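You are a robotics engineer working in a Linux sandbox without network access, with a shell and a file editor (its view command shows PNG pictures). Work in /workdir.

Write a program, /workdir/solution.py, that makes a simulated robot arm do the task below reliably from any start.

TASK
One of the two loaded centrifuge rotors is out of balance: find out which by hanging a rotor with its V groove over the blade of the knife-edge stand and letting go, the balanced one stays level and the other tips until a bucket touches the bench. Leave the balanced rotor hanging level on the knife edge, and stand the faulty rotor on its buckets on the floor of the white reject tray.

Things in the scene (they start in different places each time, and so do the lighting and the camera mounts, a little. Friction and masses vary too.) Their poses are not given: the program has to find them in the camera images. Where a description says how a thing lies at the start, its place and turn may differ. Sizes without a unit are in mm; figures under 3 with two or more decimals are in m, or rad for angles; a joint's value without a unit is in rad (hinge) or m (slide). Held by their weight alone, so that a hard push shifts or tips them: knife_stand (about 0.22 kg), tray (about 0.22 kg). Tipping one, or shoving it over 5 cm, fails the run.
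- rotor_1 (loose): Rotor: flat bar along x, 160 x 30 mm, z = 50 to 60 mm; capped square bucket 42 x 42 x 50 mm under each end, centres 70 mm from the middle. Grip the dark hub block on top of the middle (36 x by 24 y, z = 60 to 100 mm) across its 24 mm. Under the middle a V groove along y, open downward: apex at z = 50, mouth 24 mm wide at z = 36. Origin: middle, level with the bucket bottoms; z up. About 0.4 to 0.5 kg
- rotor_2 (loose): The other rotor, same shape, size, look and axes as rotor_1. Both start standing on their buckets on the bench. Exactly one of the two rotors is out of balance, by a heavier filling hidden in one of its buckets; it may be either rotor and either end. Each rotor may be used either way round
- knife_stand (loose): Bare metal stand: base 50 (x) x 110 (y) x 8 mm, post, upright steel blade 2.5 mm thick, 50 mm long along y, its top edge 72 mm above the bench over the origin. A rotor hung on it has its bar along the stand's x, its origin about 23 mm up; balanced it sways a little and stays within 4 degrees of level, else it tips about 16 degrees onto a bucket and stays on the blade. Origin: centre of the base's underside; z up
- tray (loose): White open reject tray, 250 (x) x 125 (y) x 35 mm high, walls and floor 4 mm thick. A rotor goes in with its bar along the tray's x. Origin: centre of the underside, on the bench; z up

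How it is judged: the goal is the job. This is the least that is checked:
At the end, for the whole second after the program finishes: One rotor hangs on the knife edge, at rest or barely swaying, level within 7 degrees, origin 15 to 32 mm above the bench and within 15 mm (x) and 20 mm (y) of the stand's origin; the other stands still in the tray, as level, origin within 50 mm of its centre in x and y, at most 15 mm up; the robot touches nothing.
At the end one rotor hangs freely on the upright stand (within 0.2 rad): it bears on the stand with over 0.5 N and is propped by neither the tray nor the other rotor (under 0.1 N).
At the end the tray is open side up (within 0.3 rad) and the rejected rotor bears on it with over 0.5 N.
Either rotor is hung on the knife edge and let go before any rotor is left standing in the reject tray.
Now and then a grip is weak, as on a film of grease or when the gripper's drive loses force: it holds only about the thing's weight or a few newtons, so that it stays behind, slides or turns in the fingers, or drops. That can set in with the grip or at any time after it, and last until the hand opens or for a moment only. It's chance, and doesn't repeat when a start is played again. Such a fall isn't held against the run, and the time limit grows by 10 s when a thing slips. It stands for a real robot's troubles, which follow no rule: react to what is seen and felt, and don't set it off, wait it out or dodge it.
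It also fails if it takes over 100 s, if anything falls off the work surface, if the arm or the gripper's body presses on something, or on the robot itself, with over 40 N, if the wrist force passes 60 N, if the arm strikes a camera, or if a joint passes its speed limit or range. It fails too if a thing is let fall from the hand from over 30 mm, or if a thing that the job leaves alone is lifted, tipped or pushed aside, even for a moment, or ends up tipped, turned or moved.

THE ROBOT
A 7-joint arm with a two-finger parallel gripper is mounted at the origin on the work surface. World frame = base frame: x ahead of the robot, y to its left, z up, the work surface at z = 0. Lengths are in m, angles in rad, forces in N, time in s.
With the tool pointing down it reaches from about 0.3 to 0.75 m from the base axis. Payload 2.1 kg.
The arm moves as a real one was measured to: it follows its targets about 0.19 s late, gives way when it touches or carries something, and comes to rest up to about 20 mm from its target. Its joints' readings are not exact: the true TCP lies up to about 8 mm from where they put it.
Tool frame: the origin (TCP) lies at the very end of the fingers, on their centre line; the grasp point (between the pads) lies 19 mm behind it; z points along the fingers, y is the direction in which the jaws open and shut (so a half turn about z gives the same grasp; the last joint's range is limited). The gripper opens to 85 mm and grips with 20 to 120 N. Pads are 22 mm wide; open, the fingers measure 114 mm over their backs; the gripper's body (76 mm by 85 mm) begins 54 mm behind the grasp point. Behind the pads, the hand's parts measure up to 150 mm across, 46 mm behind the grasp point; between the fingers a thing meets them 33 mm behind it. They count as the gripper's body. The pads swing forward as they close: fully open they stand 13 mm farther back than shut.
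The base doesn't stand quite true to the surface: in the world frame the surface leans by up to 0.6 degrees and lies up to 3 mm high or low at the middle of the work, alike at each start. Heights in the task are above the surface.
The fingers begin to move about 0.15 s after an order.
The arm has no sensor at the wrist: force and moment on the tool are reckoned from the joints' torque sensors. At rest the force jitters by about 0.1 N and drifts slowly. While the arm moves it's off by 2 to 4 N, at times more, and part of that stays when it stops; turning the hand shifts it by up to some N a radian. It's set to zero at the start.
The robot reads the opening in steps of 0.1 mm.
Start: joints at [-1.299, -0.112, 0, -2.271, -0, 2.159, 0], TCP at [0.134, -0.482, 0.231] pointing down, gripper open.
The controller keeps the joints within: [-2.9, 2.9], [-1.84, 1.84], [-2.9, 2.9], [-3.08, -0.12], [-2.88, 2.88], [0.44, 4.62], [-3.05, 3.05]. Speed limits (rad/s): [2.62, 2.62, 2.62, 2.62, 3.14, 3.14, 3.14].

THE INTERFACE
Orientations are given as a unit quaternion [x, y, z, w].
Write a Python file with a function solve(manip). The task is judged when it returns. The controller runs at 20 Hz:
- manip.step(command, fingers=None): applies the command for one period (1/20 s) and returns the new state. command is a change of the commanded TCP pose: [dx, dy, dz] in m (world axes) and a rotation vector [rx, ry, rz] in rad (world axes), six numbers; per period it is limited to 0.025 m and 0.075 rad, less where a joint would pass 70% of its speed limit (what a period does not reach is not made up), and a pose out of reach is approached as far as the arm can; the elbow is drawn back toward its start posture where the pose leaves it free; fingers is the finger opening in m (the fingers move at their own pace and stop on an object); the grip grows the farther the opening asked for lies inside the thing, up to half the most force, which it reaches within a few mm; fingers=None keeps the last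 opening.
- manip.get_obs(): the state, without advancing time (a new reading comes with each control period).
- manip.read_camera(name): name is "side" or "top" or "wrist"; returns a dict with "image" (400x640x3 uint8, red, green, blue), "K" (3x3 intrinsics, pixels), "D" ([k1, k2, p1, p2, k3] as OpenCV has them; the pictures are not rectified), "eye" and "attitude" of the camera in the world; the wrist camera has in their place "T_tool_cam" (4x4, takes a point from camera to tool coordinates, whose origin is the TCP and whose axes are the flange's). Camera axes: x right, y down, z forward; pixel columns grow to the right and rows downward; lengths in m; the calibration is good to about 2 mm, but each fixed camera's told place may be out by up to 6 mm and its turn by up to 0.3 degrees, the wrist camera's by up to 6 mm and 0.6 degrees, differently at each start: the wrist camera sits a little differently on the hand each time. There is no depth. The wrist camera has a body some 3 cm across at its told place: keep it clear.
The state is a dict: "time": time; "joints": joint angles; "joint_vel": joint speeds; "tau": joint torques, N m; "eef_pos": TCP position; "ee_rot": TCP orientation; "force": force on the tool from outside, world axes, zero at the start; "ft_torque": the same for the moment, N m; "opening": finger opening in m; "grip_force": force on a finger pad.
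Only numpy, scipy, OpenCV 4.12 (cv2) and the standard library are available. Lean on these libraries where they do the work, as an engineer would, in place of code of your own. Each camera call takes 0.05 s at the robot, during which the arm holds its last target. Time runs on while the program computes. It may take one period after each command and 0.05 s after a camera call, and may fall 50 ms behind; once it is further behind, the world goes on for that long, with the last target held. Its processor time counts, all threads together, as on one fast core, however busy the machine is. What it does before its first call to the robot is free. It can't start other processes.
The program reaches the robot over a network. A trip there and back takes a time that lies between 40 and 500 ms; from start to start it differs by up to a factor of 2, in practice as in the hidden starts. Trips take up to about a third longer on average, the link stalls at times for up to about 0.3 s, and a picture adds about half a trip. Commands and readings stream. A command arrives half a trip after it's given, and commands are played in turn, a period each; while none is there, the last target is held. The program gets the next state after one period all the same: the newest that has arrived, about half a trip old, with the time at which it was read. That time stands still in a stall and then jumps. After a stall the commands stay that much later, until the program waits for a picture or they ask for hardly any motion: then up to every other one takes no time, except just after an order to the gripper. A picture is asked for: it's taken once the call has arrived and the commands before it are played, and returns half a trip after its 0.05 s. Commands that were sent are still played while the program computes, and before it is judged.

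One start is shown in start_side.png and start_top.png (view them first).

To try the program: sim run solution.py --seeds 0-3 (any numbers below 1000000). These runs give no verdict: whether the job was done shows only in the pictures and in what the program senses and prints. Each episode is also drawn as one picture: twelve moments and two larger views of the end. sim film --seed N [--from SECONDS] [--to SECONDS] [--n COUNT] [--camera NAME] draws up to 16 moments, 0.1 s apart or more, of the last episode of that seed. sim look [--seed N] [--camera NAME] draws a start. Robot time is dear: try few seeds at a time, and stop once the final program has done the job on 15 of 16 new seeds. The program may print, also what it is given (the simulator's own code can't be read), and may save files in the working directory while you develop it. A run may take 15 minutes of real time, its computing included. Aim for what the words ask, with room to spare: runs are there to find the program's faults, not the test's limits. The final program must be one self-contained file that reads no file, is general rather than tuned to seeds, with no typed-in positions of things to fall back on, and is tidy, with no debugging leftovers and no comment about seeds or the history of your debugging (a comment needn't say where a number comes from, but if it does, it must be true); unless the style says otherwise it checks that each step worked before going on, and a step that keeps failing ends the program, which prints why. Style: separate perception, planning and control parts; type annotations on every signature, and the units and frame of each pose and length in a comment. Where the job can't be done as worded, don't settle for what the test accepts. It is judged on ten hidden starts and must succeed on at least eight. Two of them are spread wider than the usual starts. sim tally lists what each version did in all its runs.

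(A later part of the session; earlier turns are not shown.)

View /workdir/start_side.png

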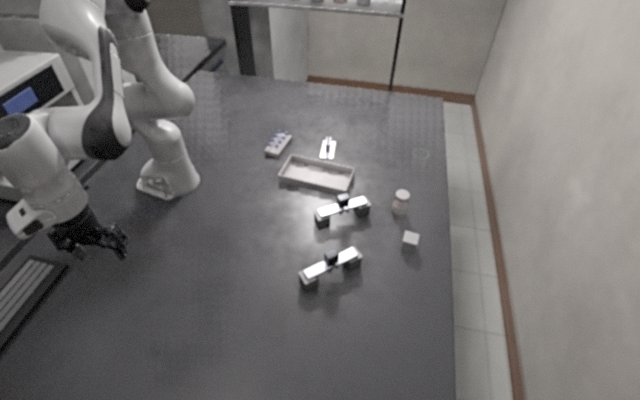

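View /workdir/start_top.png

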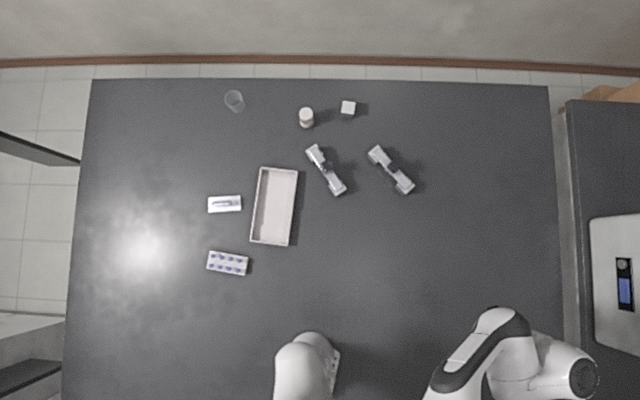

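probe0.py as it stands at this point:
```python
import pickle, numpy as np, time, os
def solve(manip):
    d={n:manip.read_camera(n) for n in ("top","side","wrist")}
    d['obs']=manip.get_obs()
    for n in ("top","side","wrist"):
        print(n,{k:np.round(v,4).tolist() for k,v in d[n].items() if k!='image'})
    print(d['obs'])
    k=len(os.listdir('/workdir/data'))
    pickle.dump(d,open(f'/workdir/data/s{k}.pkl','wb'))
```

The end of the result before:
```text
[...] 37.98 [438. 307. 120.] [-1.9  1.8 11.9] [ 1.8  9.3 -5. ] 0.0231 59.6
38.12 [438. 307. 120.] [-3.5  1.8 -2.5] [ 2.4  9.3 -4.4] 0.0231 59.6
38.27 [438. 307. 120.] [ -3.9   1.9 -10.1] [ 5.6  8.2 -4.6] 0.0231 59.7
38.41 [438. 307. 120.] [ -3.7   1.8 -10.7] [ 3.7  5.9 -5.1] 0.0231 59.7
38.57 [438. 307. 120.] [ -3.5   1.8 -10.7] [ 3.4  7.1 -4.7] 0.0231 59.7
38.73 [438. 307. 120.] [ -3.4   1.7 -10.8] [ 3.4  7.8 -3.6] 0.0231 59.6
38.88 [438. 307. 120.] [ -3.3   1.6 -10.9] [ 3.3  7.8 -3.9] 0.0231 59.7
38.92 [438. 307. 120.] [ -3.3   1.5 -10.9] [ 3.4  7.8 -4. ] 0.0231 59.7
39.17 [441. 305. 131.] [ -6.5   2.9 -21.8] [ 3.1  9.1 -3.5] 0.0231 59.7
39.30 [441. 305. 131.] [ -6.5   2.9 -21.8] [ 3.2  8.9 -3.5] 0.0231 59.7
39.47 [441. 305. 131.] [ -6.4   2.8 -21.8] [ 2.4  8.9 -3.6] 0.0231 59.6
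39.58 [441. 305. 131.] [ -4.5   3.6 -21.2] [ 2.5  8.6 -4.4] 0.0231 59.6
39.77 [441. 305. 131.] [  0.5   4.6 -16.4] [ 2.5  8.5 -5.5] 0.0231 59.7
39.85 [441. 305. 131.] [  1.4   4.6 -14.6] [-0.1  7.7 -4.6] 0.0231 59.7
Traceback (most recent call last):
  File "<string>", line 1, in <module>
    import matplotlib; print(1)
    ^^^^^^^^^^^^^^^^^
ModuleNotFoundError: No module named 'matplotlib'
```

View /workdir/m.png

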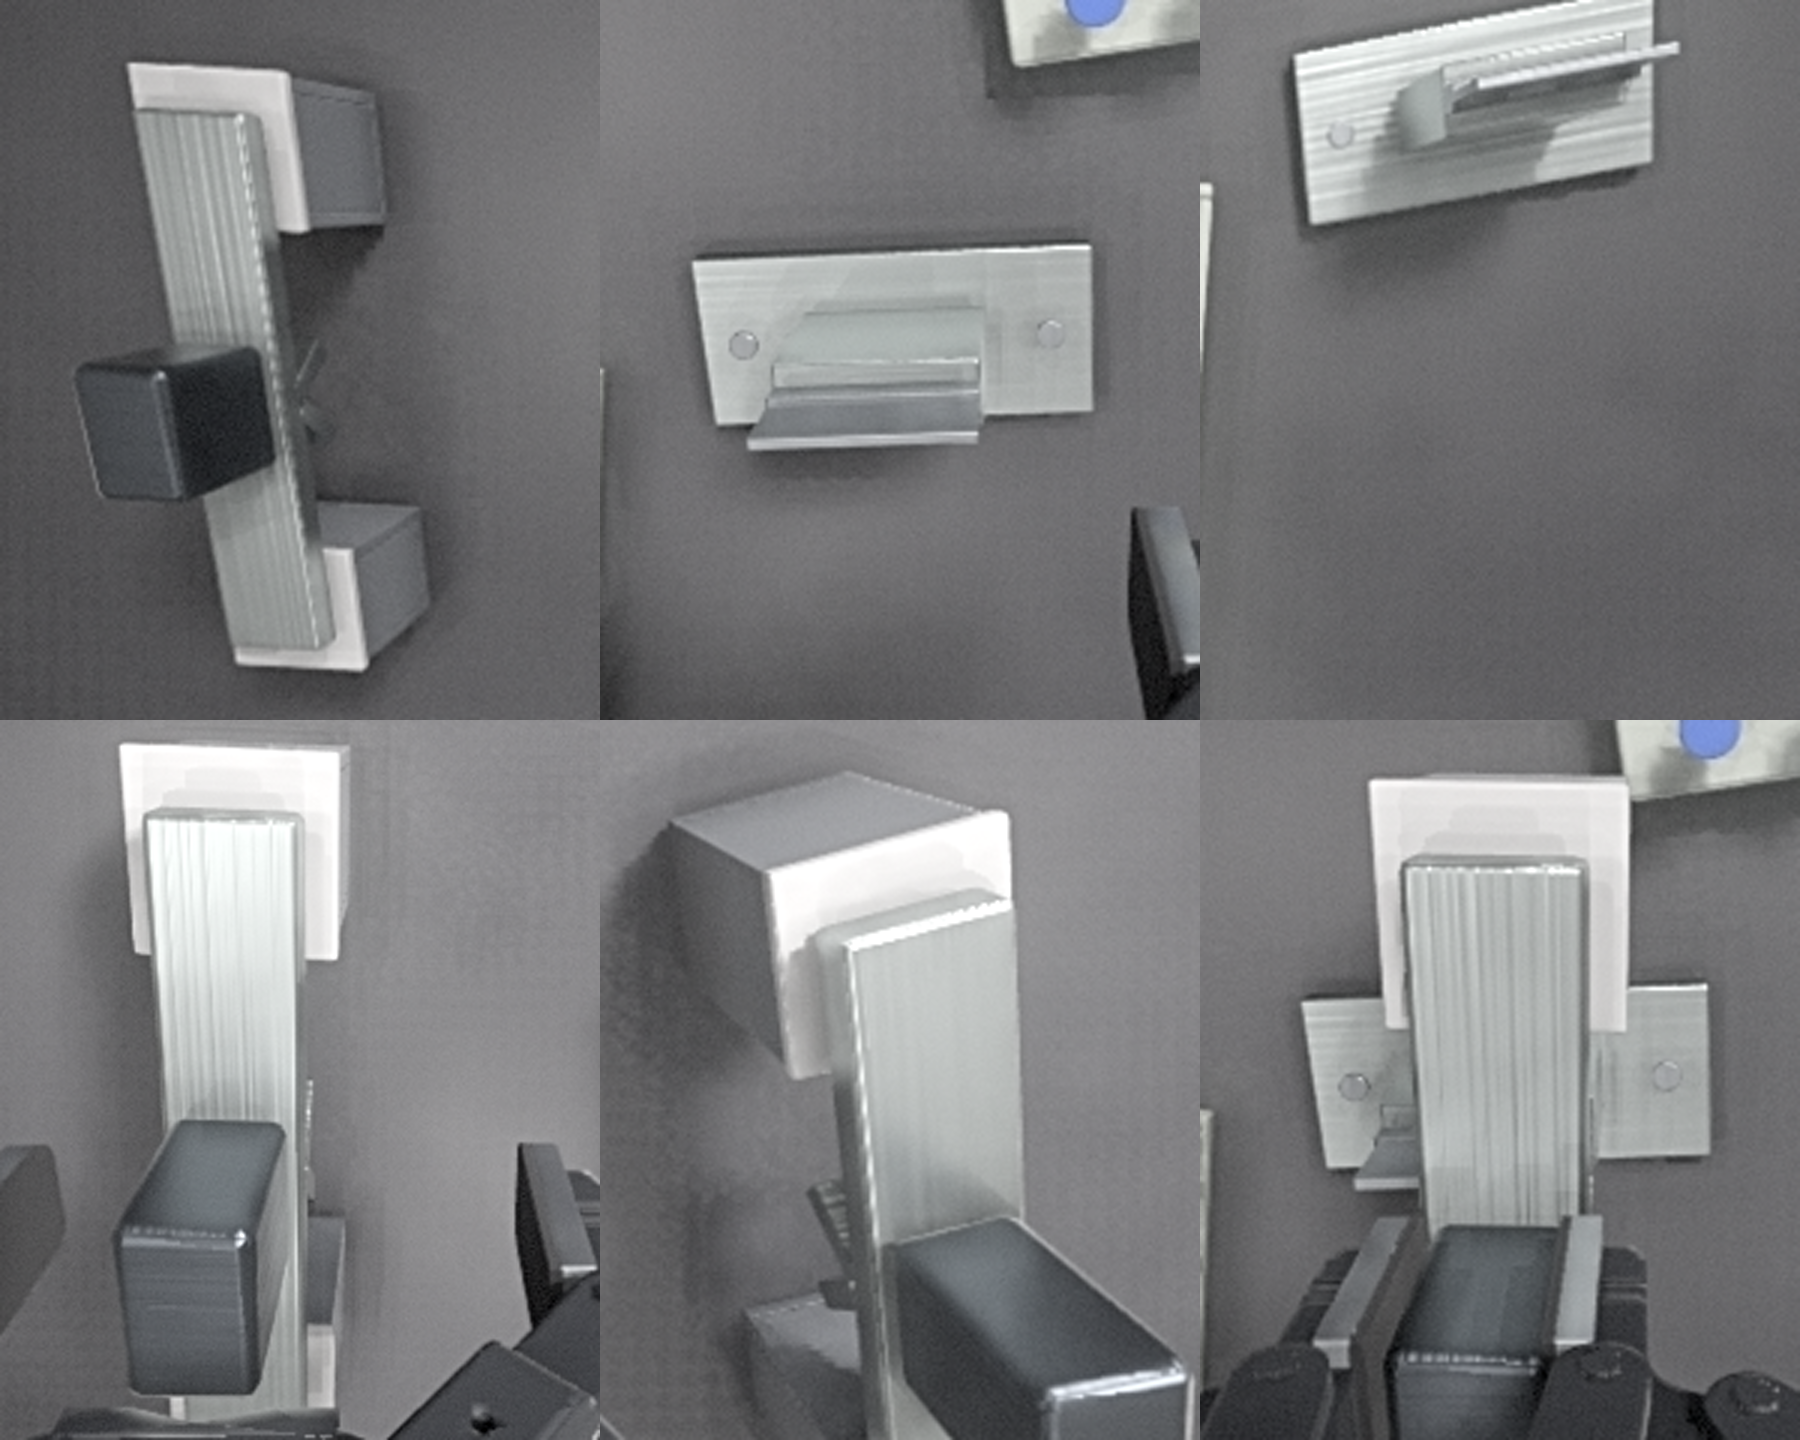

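```bash
cd /workdir; sed -i '/print/d;/for n in ("top","side","wrist"):$/d' probe0.py; sim run probe0.py --seeds 2-11 | grep -c ran; ls data
cat > part1.py <<'E'
"""Find the unbalanced centrifuge rotor on the knife edge and put it in the reject tray.

Lengths are in m, angles in rad, forces in N, times in s, and image measures in pixels.
A Pose is a 4x4 matrix taking points from a thing's own frame to the world (base) frame,
unless its comment names another frame.  The things' frames are those of the task text.
The parts, in order: geometry, perception, planning, control, and the job that uses them.
"""
from collections import deque
from typing import Any, Callable, NamedTuple, Optional, Sequence

import cv2
import numpy as np
from scipy import ndimage
from scipy.spatial.transform import Rotation

Array = np.ndarray
Pose = np.ndarray


class StepFailed(Exception):
    """A step did not work, and may be tried again."""


class JobFailed(Exception):
    """The job cannot go on."""


# ======================================== Geometry ========================================

def make_pose(xyz: Sequence[float] = (0, 0, 0), rotvec: Sequence[float] = (0, 0, 0)) -> Pose:
    """Pose from a position (m) and a rotation vector (rad), both in the parent frame."""
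    pose = np.eye(4)
    pose[:3, :3] = cv2.Rodrigues(np.array(rotvec, float))[0]
    pose[:3, 3] = xyz
    return pose


def relative(frame: Pose, pose: Pose) -> Pose:
    """`pose` as seen from `frame`."""
    return np.linalg.solve(frame, pose)


def transform(pose: Pose, points: Array) -> Array:
    """Points (m) taken from the pose's own frame to its parent frame."""
    return points @ pose[:3, :3].T + pose[:3, 3]


def difference(goal: Pose, start: Pose) -> Array:
    """Shift (m) and rotation vector (rad) from `start` to `goal`, in the parent's axes."""
    turn = Rotation.from_matrix(goal[:3, :3] @ start[:3, :3].T).as_rotvec()
    return np.concatenate([goal[:3, 3] - start[:3, 3], turn])


def displaced(pose: Pose, change: Array) -> Pose:
    """`pose` after a shift (m) and a turn about its origin (rad), in the parent's axes."""
    moved = make_pose(pose[:3, 3] + change[:3], change[3:])
    moved[:3, :3] = moved[:3, :3] @ pose[:3, :3]
    return moved


def raised(pose: Pose, height: float) -> Pose:
    """`pose` moved up by `height` (m, world z)."""
    return make_pose((0, 0, height)) @ pose


def heading(pose: Pose) -> float:
    """Direction of the pose's x axis about the parent's z (rad)."""
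    return float(np.arctan2(pose[1, 0], pose[0, 0]))


def tilt(pose: Pose) -> float:
    """Angle between the pose's z axis and the parent's (rad)."""
    return float(np.arccos(np.clip(pose[2, 2], -1, 1)))


def levelled(pose: Pose) -> Pose:
    """The upright pose with the same origin and heading."""
    return make_pose(pose[:3, 3], (0, 0, heading(pose)))


def facing_ahead(pose: Pose) -> Pose:
    """Of a symmetric thing's two equal poses, the one whose x axis has a part along +x."""
    return pose if pose[0, 0] >= 0 else pose @ make_pose(rotvec=(0, 0, np.pi))


class Shape:
    """A thing made of boxes, with sample points along their edges (m, the thing's frame).

    A box is (x0, x1, y0, y1, z0, z1) in mm, then the brightness (0 to 1) expected of a
    face that looks up and of one that looks sideways.  Fits turn the thing about the point
    `pivot_z` (m) up its z axis.
    """

    EDGE_SPACING = 0.003  # m

    def __init__(self, boxes: Sequence[Sequence[float]], pivot_z: float = 0.0) -> None:
        table = np.array(boxes, float)
        self.low, self.high = table[:, 0:6:2] / 1000, table[:, 1:6:2] / 1000
        self.top_shade, self.side_shade = table[:, 6], table[:, 7]
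        self.pivot = np.array([0, 0, pivot_z])
        points, tangents = [], []
        for low, high in zip(self.low, self.high):
            for axis in range(3):
                count = int(np.clip((high - low)[axis] / self.EDGE_SPACING, 1, 36))
                along = (np.arange(count) + 0.5) / count
                unit = np.stack(np.meshgrid(along, [0, 1], [0, 1]), -1).reshape(-1, 3)
                points.append(low + np.roll(unit, axis, 1) * (high - low))
                tangents.append(np.tile(np.eye(3)[axis], (len(unit), 1)))
        self.points, self.tangents = np.vstack(points), np.vstack(tangents)

    def cast(self, pose: Pose, eye: Array, rays: Array) -> tuple[Array, Array]:
        """Where world rays from `eye` hit (in ray lengths, inf if not), and the shade there."""
        start = (eye - pose[:3, 3]) @ pose[:3, :3]
        local = (rays @ pose[:3, :3]).T + 1e-12
        first = (self.low - start)[:, :, None] / local
        second = (self.high - start)[:, :, None] / local
        entries = np.minimum(first, second)
        reach = entries.max(1)
        reach[(reach > np.maximum(first, second).min(1)) | (reach < 0)] = np.inf
        box, ray = reach.argmin(0), np.arange(len(rays))
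        axis = entries[box, :, ray].argmax(1)
        faces_up = -np.sign(local[axis, ray]) * pose[2, axis] > 0.7
        shade = np.where(faces_up, self.top_shade[box], self.side_shade[box])
        return reach[box, ray], np.where(np.isfinite(reach[box, ray]), shade, BENCH_SHADE)


BENCH_SHADE = 0.42
GROOVE_Z = 0.050      # m, rotor frame: apex of the V groove
BLADE_Z = 0.0735      # m, stand frame: where that apex lies when the groove sits on the blade
TRAY_FLOOR_Z = 0.004  # m, tray frame

ROTOR = Shape([(-80, 80, -15, 15, 50, 60, 0.85, 0.55),
               (-91, -49, -21, 21, 0, 50, 0.95, 0.50),
               (49, 91, -21, 21, 0, 50, 0.95, 0.50),
               (-18, 18, -12, 12, 60, 100, 0.30, 0.25)], GROOVE_Z)
STAND = Shape([(-25, 25, -55, 55, 0, 8, 0.80, 0.50),
               (-6, 6, -25, 25, 8, 48, 0.80, 0.65),
               (-1.25, 1.25, -25, 25, 48, 72, 0.75, 0.61)])
TRAY = Shape([(-125, 125, -62.5, 62.5, 0, 4, 0.90, 0.65),
              (-125, -121, -62.5, 62.5, 4, 35, 0.95, 0.72),
              (121, 125, -62.5, 62.5, 4, 35, 0.95, 0.72),
              (-125, 125, -62.5, -58.5, 4, 35, 0.95, 0.72),
              (-125, 125, 58.5, 62.5, 4, 35, 0.95, 0.72)])

Placed = tuple[Shape, Pose]


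# ======================================= Perception =======================================

class View(NamedTuple):
    """An undistorted picture."""
    gray: Array                   # smoothed brightness, 0 to 255
    intrinsics: Array             # 3x3, pixels
    camera: Pose
    hand: tuple[Placed, ...]      # the parts of the robot that hide some of the picture


class Fit(NamedTuple):
    """A thing's pose, and the share of its expected edges that the picture shows there."""
    pose: Pose
    support: float


class Grid(NamedTuple):
    """A horizontal raster; rows run along world x and columns along world y."""
    corner: Array                 # m, world xy of the first cell
    cell: float                   # m
    shape: tuple[int, int]

    def points(self, height: float) -> Array:
        """The cells' positions (m, world) at `height` (m, world z)."""
        xy = self.corner + self.cell * np.moveaxis(np.indices(self.shape), 0, -1)
        return np.dstack([xy, np.full(self.shape, height)])

    def cells(self, points: Array) -> Array:
        """Row and column under each point (m, world)."""
        return np.rint((points[..., :2] - self.corner) / self.cell).astype(np.int32)


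WORK_AREA = Grid(np.array([0.18, -0.62]), 0.004, (175, 310))  # the arm's reach, ahead of it
MIN_SUPPORT = 0.55

# How far a fit may stray from its guess: along (m) and about (rad) world x, y and z.
ON_BENCH = np.array([0.02, 0.02, 0.0005, 0.001, 0.001, 0.2])
UPRIGHT = np.array([0.02, 0.02, 0.01, 0.004, 0.004, 0.2])
FREE = np.array([0.02, 0.02, 0.02, 0.1, 0.1, 0.2])


def hand_shape(opening: float) -> Shape:
    """Generous outline of the gripper (tool frame) at a finger opening (m)."""
    inner, outer = 500 * opening - 3, 500 * opening + 22  # mm
    return Shape([(-16, 16, inner, outer, -60, 2, 0, 0),
                  (-16, 16, -outer, -inner, -60, 2, 0, 0),
                  (-24, 24, -80, 80, -110, -48, 0, 0)])


def make_view(shot: dict[str, Any], tool: Pose, opening: float) -> View:
    """A View from a camera reading, taken with the TCP at `tool` and this opening (m)."""
    intrinsics = np.array(shot["K"], float)
    gray = cv2.cvtColor(np.asarray(shot["image"], np.uint8), cv2.COLOR_RGB2GRAY)
    gray = cv2.undistort(gray.astype(np.float32), intrinsics, np.array(shot["D"], float))
    gray = cv2.GaussianBlur(gray, (0, 0), 0.7)
    if "T_tool_cam" in shot:
        hand = ((hand_shape(opening), tool),)
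        return View(gray, intrinsics, tool @ np.array(shot["T_tool_cam"]), hand)
    camera = make_pose(shot["eye"], Rotation.from_quat(shot["attitude"]).as_rotvec())
    return View(gray, intrinsics, camera, ())


def project(view: View, points: Array) -> Array:
    """Pixels (column, row) of points (m, world)."""
    pixels = (points - view.camera[:3, 3]) @ (view.camera[:3, :3] @ view.intrinsics.T)
    return pixels[..., :2] / np.maximum(pixels[..., 2:], 1e-3)


def sample(view: View, pixels: Array) -> Array:
    """Brightness at a 2-D array of pixels."""
    return cv2.remap(view.gray, pixels.astype(np.float32), None, cv2.INTER_LINEAR,
                     borderMode=cv2.BORDER_REPLICATE)


def expected_edges(view: View, shape: Shape, pose: Pose,
                   hiding: Sequence[Placed]) -> tuple[Array, Array]:
    """Visible points (m, world) on contrasty edges, and image normals to the bright side."""
    eye = view.camera[:3, 3]
    points = transform(pose, shape.points)
    pixels = project(view, points)
    keep = np.all((pixels > 4) & (pixels < np.array(view.gray.shape[::-1]) - 5), axis=1)
    for other, other_pose in ((shape, pose), *view.hand, *hiding):
        keep[keep] = other.cast(other_pose, eye, points[keep] - eye)[0] > 0.9995
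    points = points[keep]
    rays = points - eye
    across = np.cross(shape.tangents[keep] @ pose[:3, :3].T, rays) / view.intrinsics[0, 0]
    contrast = shape.cast(pose, eye, rays + across)[1] - shape.cast(pose, eye, rays - across)[1]
    normals = (project(view, points + across) - pixels[keep]) * np.sign(contrast)[:, None]
    length = np.linalg.norm(normals, axis=1)
    keep = (np.abs(contrast) > 0.2) & (length > 0.3)
    return points[keep], normals[keep] / length[keep, None]


def edge_offsets(view: View, pixels: Array, normals: Array, reach: int) -> tuple[Array, Array]:
    """Distance (pixels) along each normal to the best rising edge, and whether there is one."""
    steps = np.arange(-reach - 2, reach + 3)
    profile = sample(view, pixels[:, None] + steps[:, None] * normals[:, None])
    slope = (profile[:, 2:] - profile[:, :-2]) / 2
    before, middle, after = slope[:, :-2], slope[:, 1:-1], slope[:, 2:]
    peaks = np.where((middle >= before) & (middle > after) & (middle > 3), middle, 0)
    best = (np.sqrt(peaks) / (1 + 0.5 * (steps[2:-2] / reach) ** 2)).argmax(1)
    at = np.arange(len(best)), best
    bend = np.minimum(before[at] - 2 * middle[at] + after[at], -1e-6)
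    found = peaks[at] > 0
    return np.where(found, best - reach + (before[at] - after[at]) / (2 * bend), 0), found


def fit_shape(view: View, shape: Shape, guess: Pose, freedom: Array, slack: float,
              hiding: Sequence[Placed] = ()) -> Fit:
    """Align the shape's edges with the picture's, from a guess out by up to `slack` (m)."""
    focal, axes, eye = view.intrinsics[0, 0], view.camera[:3, :3], view.camera[:3, 3]
    widest = max(3.0, slack * focal / np.linalg.norm(transform(guess, shape.pivot) - eye))
    pose, strayed, support = guess, np.zeros(6), 0.0
    for reach in np.rint(np.geomspace(widest, 2, 3 if widest < 8 else 5)).astype(int):
        points, normals = expected_edges(view, shape, pose, hiding)
        if len(points) < 25:
            return Fit(guess, 0.0)
        pixels = project(view, points)
        offsets, found = edge_offsets(view, pixels, normals, reach)
        outward = np.sum(normals * (pixels - view.intrinsics[:2, 2]), axis=1)
        gradient = np.column_stack([focal * normals, -outward]) @ axes.T
        gradient /= ((points - eye) @ axes[:, 2])[:, None]
        pivot = transform(pose, shape.pivot)
        jacobian = np.hstack([gradient, np.cross(points - pivot, gradient)])
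        stiffness = (reach / freedom) ** 2
        change = np.zeros(6)
        for scale in np.geomspace(reach, reach / 4, 5):  # reweighted least squares, Cauchy loss
            weighted = jacobian.T * (found / (1 + ((offsets - jacobian @ change) / scale) ** 2))
            change = np.linalg.solve(weighted @ jacobian + np.diag(stiffness),
                                     weighted @ offsets - stiffness * strayed)
        strayed += change
        pose = make_pose(pivot + change[:3], change[3:]) @ make_pose(-pivot) @ pose
        support = float(np.mean(found & (np.abs(offsets - jacobian @ change) < 1.0)))
    return Fit(pose, support)


def best_fit(view: View, shape: Shape, guesses: Sequence[Pose], freedom: Array, slack: float,
             hiding: Sequence[Placed] = ()) -> Fit:
    """The best fit from several guesses, likeliest first; `slack` (m) as in fit_shape."""
    best = Fit(np.eye(4), 0.0)
    for guess in guesses:
        fit = fit_shape(view, shape, guess, freedom, slack, hiding)
        if fit.support > best.support:
            best = fit
        if best.support > 0.9:
            break
    return best


def search(view: View, shape: Shape, resting: Pose, face_z: float, area: Grid, count: int,
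           period: float = np.pi) -> list[Pose]:
    """The `count` likeliest poses of a thing, by template matching in a plan view.

    `resting` is how it would lie at the world origin, `face_z` (m, world) the height of its
    bright faces then, and `period` (rad) the turn after which it looks the same again.
    """
    plan = sample(view, project(view, area.points(face_z)))
    half = int((np.linalg.norm(shape.points[:, :2], axis=1).max() + 0.025) / area.cell)
    patch = Grid(np.full(2, -half * area.cell), area.cell, (2 * half + 1,) * 2)
    zenith = np.array([0.0, 0.0, 10.0])
    reach, shade = shape.cast(resting, zenith, patch.points(face_z).reshape(-1, 3) - zenith)
    mask = ndimage.binary_dilation(np.isfinite(reach).reshape(patch.shape), np.ones((7, 7)))
    template = mask * (shade.reshape(patch.shape) - shade[mask.ravel()].mean())
    layers = np.dstack([template / np.linalg.norm(template), mask / mask.sum()]).astype(np.float32)
    plan -= plan.mean()
    yaws = np.arange(0, period, np.pi / 24)
    scores = []
    for yaw in yaws:
        turn = cv2.getRotationMatrix2D((half, half), np.degrees(yaw), 1.0)
        pattern, window = cv2.split(cv2.warpAffine(layers, turn, patch.shape))
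        variance = cv2.filter2D(plan * plan, -1, window) - cv2.filter2D(plan, -1, window) ** 2
        scores.append(cv2.filter2D(plan, -1, pattern) / np.sqrt(np.abs(variance) + 60))
    score, which = np.max(scores, 0), np.argmax(scores, 0)
    peaks = np.argwhere(score == ndimage.maximum_filter(score, 11))
    peaks = peaks[np.argsort(-score[tuple(peaks.T)])[:count]]
    return [make_pose((*(area.corner + area.cell * peak), 0), (0, 0, yaws[which[tuple(peak)]]))
            @ resting for peak in peaks]


def apart(first: Pose, second: Pose) -> float:
    """Horizontal distance between two origins (m)."""
    return float(np.linalg.norm(first[:2, 3] - second[:2, 3]))


E
cat > t1.py <<'E'
from part1 import *
import pickle,glob,time
cv2.setNumThreads(1)
np.set_printoptions(suppress=True,linewidth=200)
for f in sorted(glob.glob('data/s*.pkl')):
    d=pickle.load(open(f,'rb')); print(f)
    top,side=[make_view(d[n],np.eye(4),0) for n in('top','side')]
    for nm,sh,z,c in(('tray',TRAY,.03,2),('rotor',ROTOR,.055,4),('stand',STAND,.008,6)):
        t=time.time();C=search(top,sh,np.eye(4),z,WORK_AREA,c);t1=time.time()
        s=''
        for g in C:
            a=fit_shape(top,sh,g,ON_BENCH,.012);b=fit_shape(side,sh,a.pose,ON_BENCH,.018)
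            s+=' | %d %d %d: %.2f %.2f d%d'%(*(a.pose[:2,3]*1e3),heading(a.pose)*57.3,a.support,b.support,apart(a.pose,b.pose)*1e3)
        print(' ',nm,'%.2f %.2f'%(t1-t,time.time()-t1),s)
E
python3 t1.py
```

```text
10
p1.pkl
s0.pkl
s10.pkl
s11.pkl
s2.pkl
s3.pkl
s4.pkl
s5.pkl
s6.pkl
s7.pkl
s8.pkl
s9.pkl
data/s0.pkl
  tray 0.18 0.02  | 583 157 -2: 0.82 0.61 d16 | 522 -193 -4: 0.17 0.25 d11
  rotor 0.23 0.03  | 578 -70 15: 0.87 0.77 d18 | 548 -234 -3: 0.90 0.72 d18 | 706 38 2: 0.26 0.22 d3 | 714 76 149: 0.36 0.23 d11
  stand 0.19 0.03  | 887 -175 87: 0.50 0.55 d15 | 437 309 10: 1.00 0.77 d15 | 515 -237 91: 0.50 0.32 d13 | 308 376 16: 0.76 0.56 d16 | 547 -78 110: 0.56 0.41 d7 | 301 400 16: 0.61 0.46 d31
data/s10.pkl
  tray 0.17 0.02  | 613 348 7: 0.70 0.61 d11 | 219 293 63: 0.20 0.14 d22
  rotor 0.22 0.03  | 654 -159 166: 0.91 0.82 d4 | 629 -311 167: 0.89 0.82 d4 | 877 -257 -2: 0.25 0.30 d3 | 761 -211 142: 0.34 0.26 d2
  stand 0.20 0.03  | 539 124 172: 1.00 0.92 d10 | 626 -151 82: 0.54 0.16 d16 | 600 -310 81: 0.54 0.12 d11 | 724 356 7: 0.36 0.38 d6 | 277 326 153: 0.73 0.58 d25 | 537 331 5: 0.72 0.32 d5
data/s11.pkl
  tray 0.17 0.02  | 414 242 170: 0.68 0.59 d5 | 180 329 83: 0.05 0.11 d4
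  rotor 0.23 0.03  | 558 -390 48: 0.88 0.79 d8 | 378 -324 56: 0.90 0.74 d7 | 872 -198 3: 0.25 0.15 d10 | 718 -1 10: 0.27 0.11 d10
  stand 0.19 0.03  | 534 47 169: 1.00 0.95 d5 | 875 -219 79: 0.49 0.20 d13 | 400 -299 141: 0.58 0.27 d6 | 515 -462 127: 0.44 0.04 d12 | 616 -353 146: 0.36 0.16 d9 | 213 303 -4: 0.36 0.52 d17
data/s2.pkl
  tray 0.17 0.02  | 616 302 169: 0.77 0.63 d5 | 544 607 85: 0.14 0.00 d0
  rotor 0.22 0.03  | 418 -243 21: 0.84 0.77 d2 | 522 -402 25: 0.95 0.80 d1 | 866 91 5: 0.22 0.10 d22 | 756 83 4: 0.21 0.18 d8
  stand 0.19 0.03  | 540 44 170: 1.00 0.91 d1 | 876 93 91: 0.30 0.30 d22 | 384 -266 110: 0.47 0.20 d8 | 517 314 170: 0.68 0.44 d12 | 461 -240 117: 0.51 0.22 d9 | 493 -438 110: 0.57 0.19 d9
data/s3.pkl
  tray 0.17 0.02  | 541 50 172: 0.85 0.72 d4 | 511 -97 172: 0.11 0.11 d28
  rotor 0.23 0.03  | 399 -263 90: 0.94 0.61 d4 | 544 -413 76: 0.83 0.74 d2 | 783 146 100: 0.23 0.19 d5 | 346 348 18: 0.36 0.14 d21
  stand 0.19 0.03  | 412 348 1: 1.00 0.88 d7 | 566 -388 -3: 0.46 0.16 d9 | 280 309 165: 0.64 0.53 d20 | 273 283 164: 0.78 0.54 d9 | 403 -202 8: 0.38 0.44 d8 | 441 57 172: 0.72 0.47 d22
data/s4.pkl
  tray 0.17 0.02  | 617 52 169: 0.88 0.62 d4 | 185 483 -8: 0.04 0.00 d1
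  rotor 0.23 0.03  | 590 -177 63: 0.91 0.63 d2 | 383 -194 70: 0.91 0.59 d3 | 875 134 6: 0.23 0.14 d13 | 777 100 27: 0.30 0.26 d18
  stand 0.20 0.03  | 509 235 175: 1.00 0.94 d3 | 858 140 104: 0.43 0.26 d5 | 393 -160 152: 0.54 0.21 d11 | 632 -117 146: 0.46 0.25 d4 | 723 24 169: 0.46 0.51 d24 | 585 -222 147: 0.51 0.18 d18
data/s5.pkl
  tray 0.17 0.02  | 443 312 172: 0.68 0.67 d4 | 389 382 81: 0.48 0.42 d5
  rotor 0.23 0.03  | 549 -253 43: 0.91 0.74 d7 | 476 -95 41: 0.92 0.62 d5 | 726 27 3: 0.23 0.09 d18 | 765 -225 -6: 0.28 0.22 d14
  stand 0.19 0.03  | 884 -242 91: 0.47 0.14 d6 | 562 139 169: 1.00 0.93 d1 | 423 485 19: 0.86 0.66 d13 | 427 -145 139: 0.34 0.11 d11 | 411 517 19: 0.70 0.66 d19 | 504 -310 139: 0.43 0.08 d13
data/s6.pkl
  tray 0.17 0.02  | 625 313 176: 0.68 0.76 d9 | 483 -399 143: 0.08 0.19 d13
  rotor 0.23 0.03  | 423 -249 159: 0.95 0.73 d5 | 338 -409 137: 0.87 0.71 d6 | 833 -109 34: 0.23 0.21 d6 | 436 -468 158: 0.16 0.14 d10
  stand 0.19 0.03  | 517 51 -2: 1.00 0.86 d6 | 886 126 102: 0.45 0.37 d11 | 282 -377 37: 0.39 0.27 d6 | 357 -236 60: 0.40 0.32 d14 | 554 312 -2: 0.76 0.24 d13 | 280 311 163: 0.75 0.59 d12
data/s7.pkl
  tray 0.17 0.02  | 548 95 9: 0.84 0.51 d13 | 167 502 75: 0.04 0.00 d0
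  rotor 0.23 0.03  | 467 -77 28: 0.91 0.47 d10 | 480 -276 3: 0.87 0.67 d8 | 778 -2 0: 0.21 0.14 d12 | 778 -216 88: 0.27 0.22 d10
  stand 0.19 0.03  | 598 311 6: 1.00 0.76 d14 | 867 0 90: 0.41 0.31 d16 | 415 -289 99: 0.40 0.21 d7 | 451 71 9: 0.67 0.31 d12 | 563 -281 87: 0.49 0.08 d14 | 527 -53 124: 0.53 0.23 d0
data/s8.pkl
  tray 0.17 0.02  | 592 16 7: 0.79 0.59 d4 | 869 14 7: 0.26 0.02 d19
  rotor 0.23 0.03  | 439 -182 52: 0.94 0.63 d0 | 622 -240 46: 0.97 0.72 d0 | 732 -217 153: 0.30 0.20 d5 | 480 -79 85: 0.36 0.31 d12
  stand 0.19 0.03  | 492 220 173: 1.00 0.90 d2 | 489 -132 153: 0.46 0.33 d16 | 686 -194 148: 0.42 0.26 d19 | 301 295 6: 0.67 0.57 d13 | 494 -5 7: 0.64 0.27 d8 | 664 19 10: 0.39 0.33 d21
data/s9.pkl
  tray 0.17 0.02  | 478 231 -3: 0.68 0.78 d6 | 177 -489 91: 0.10 0.00 d0
  rotor 0.24 0.03  | 582 -336 70: 0.84 0.75 d8 | 398 -364 75: 0.85 0.76 d8 | 880 -202 -1: 0.24 0.24 d6 | 871 -35 0: 0.23 0.22 d16
  stand 0.19 0.03  | 510 -36 6: 1.00 0.84 d7 | 887 -35 88: 0.39 0.05 d2 | 599 -308 154: 0.59 0.12 d21 | 279 277 161: 0.68 0.67 d10 | 414 -340 170: 0.57 0.19 d4 | 287 302 161: 0.56 0.54 d5
```

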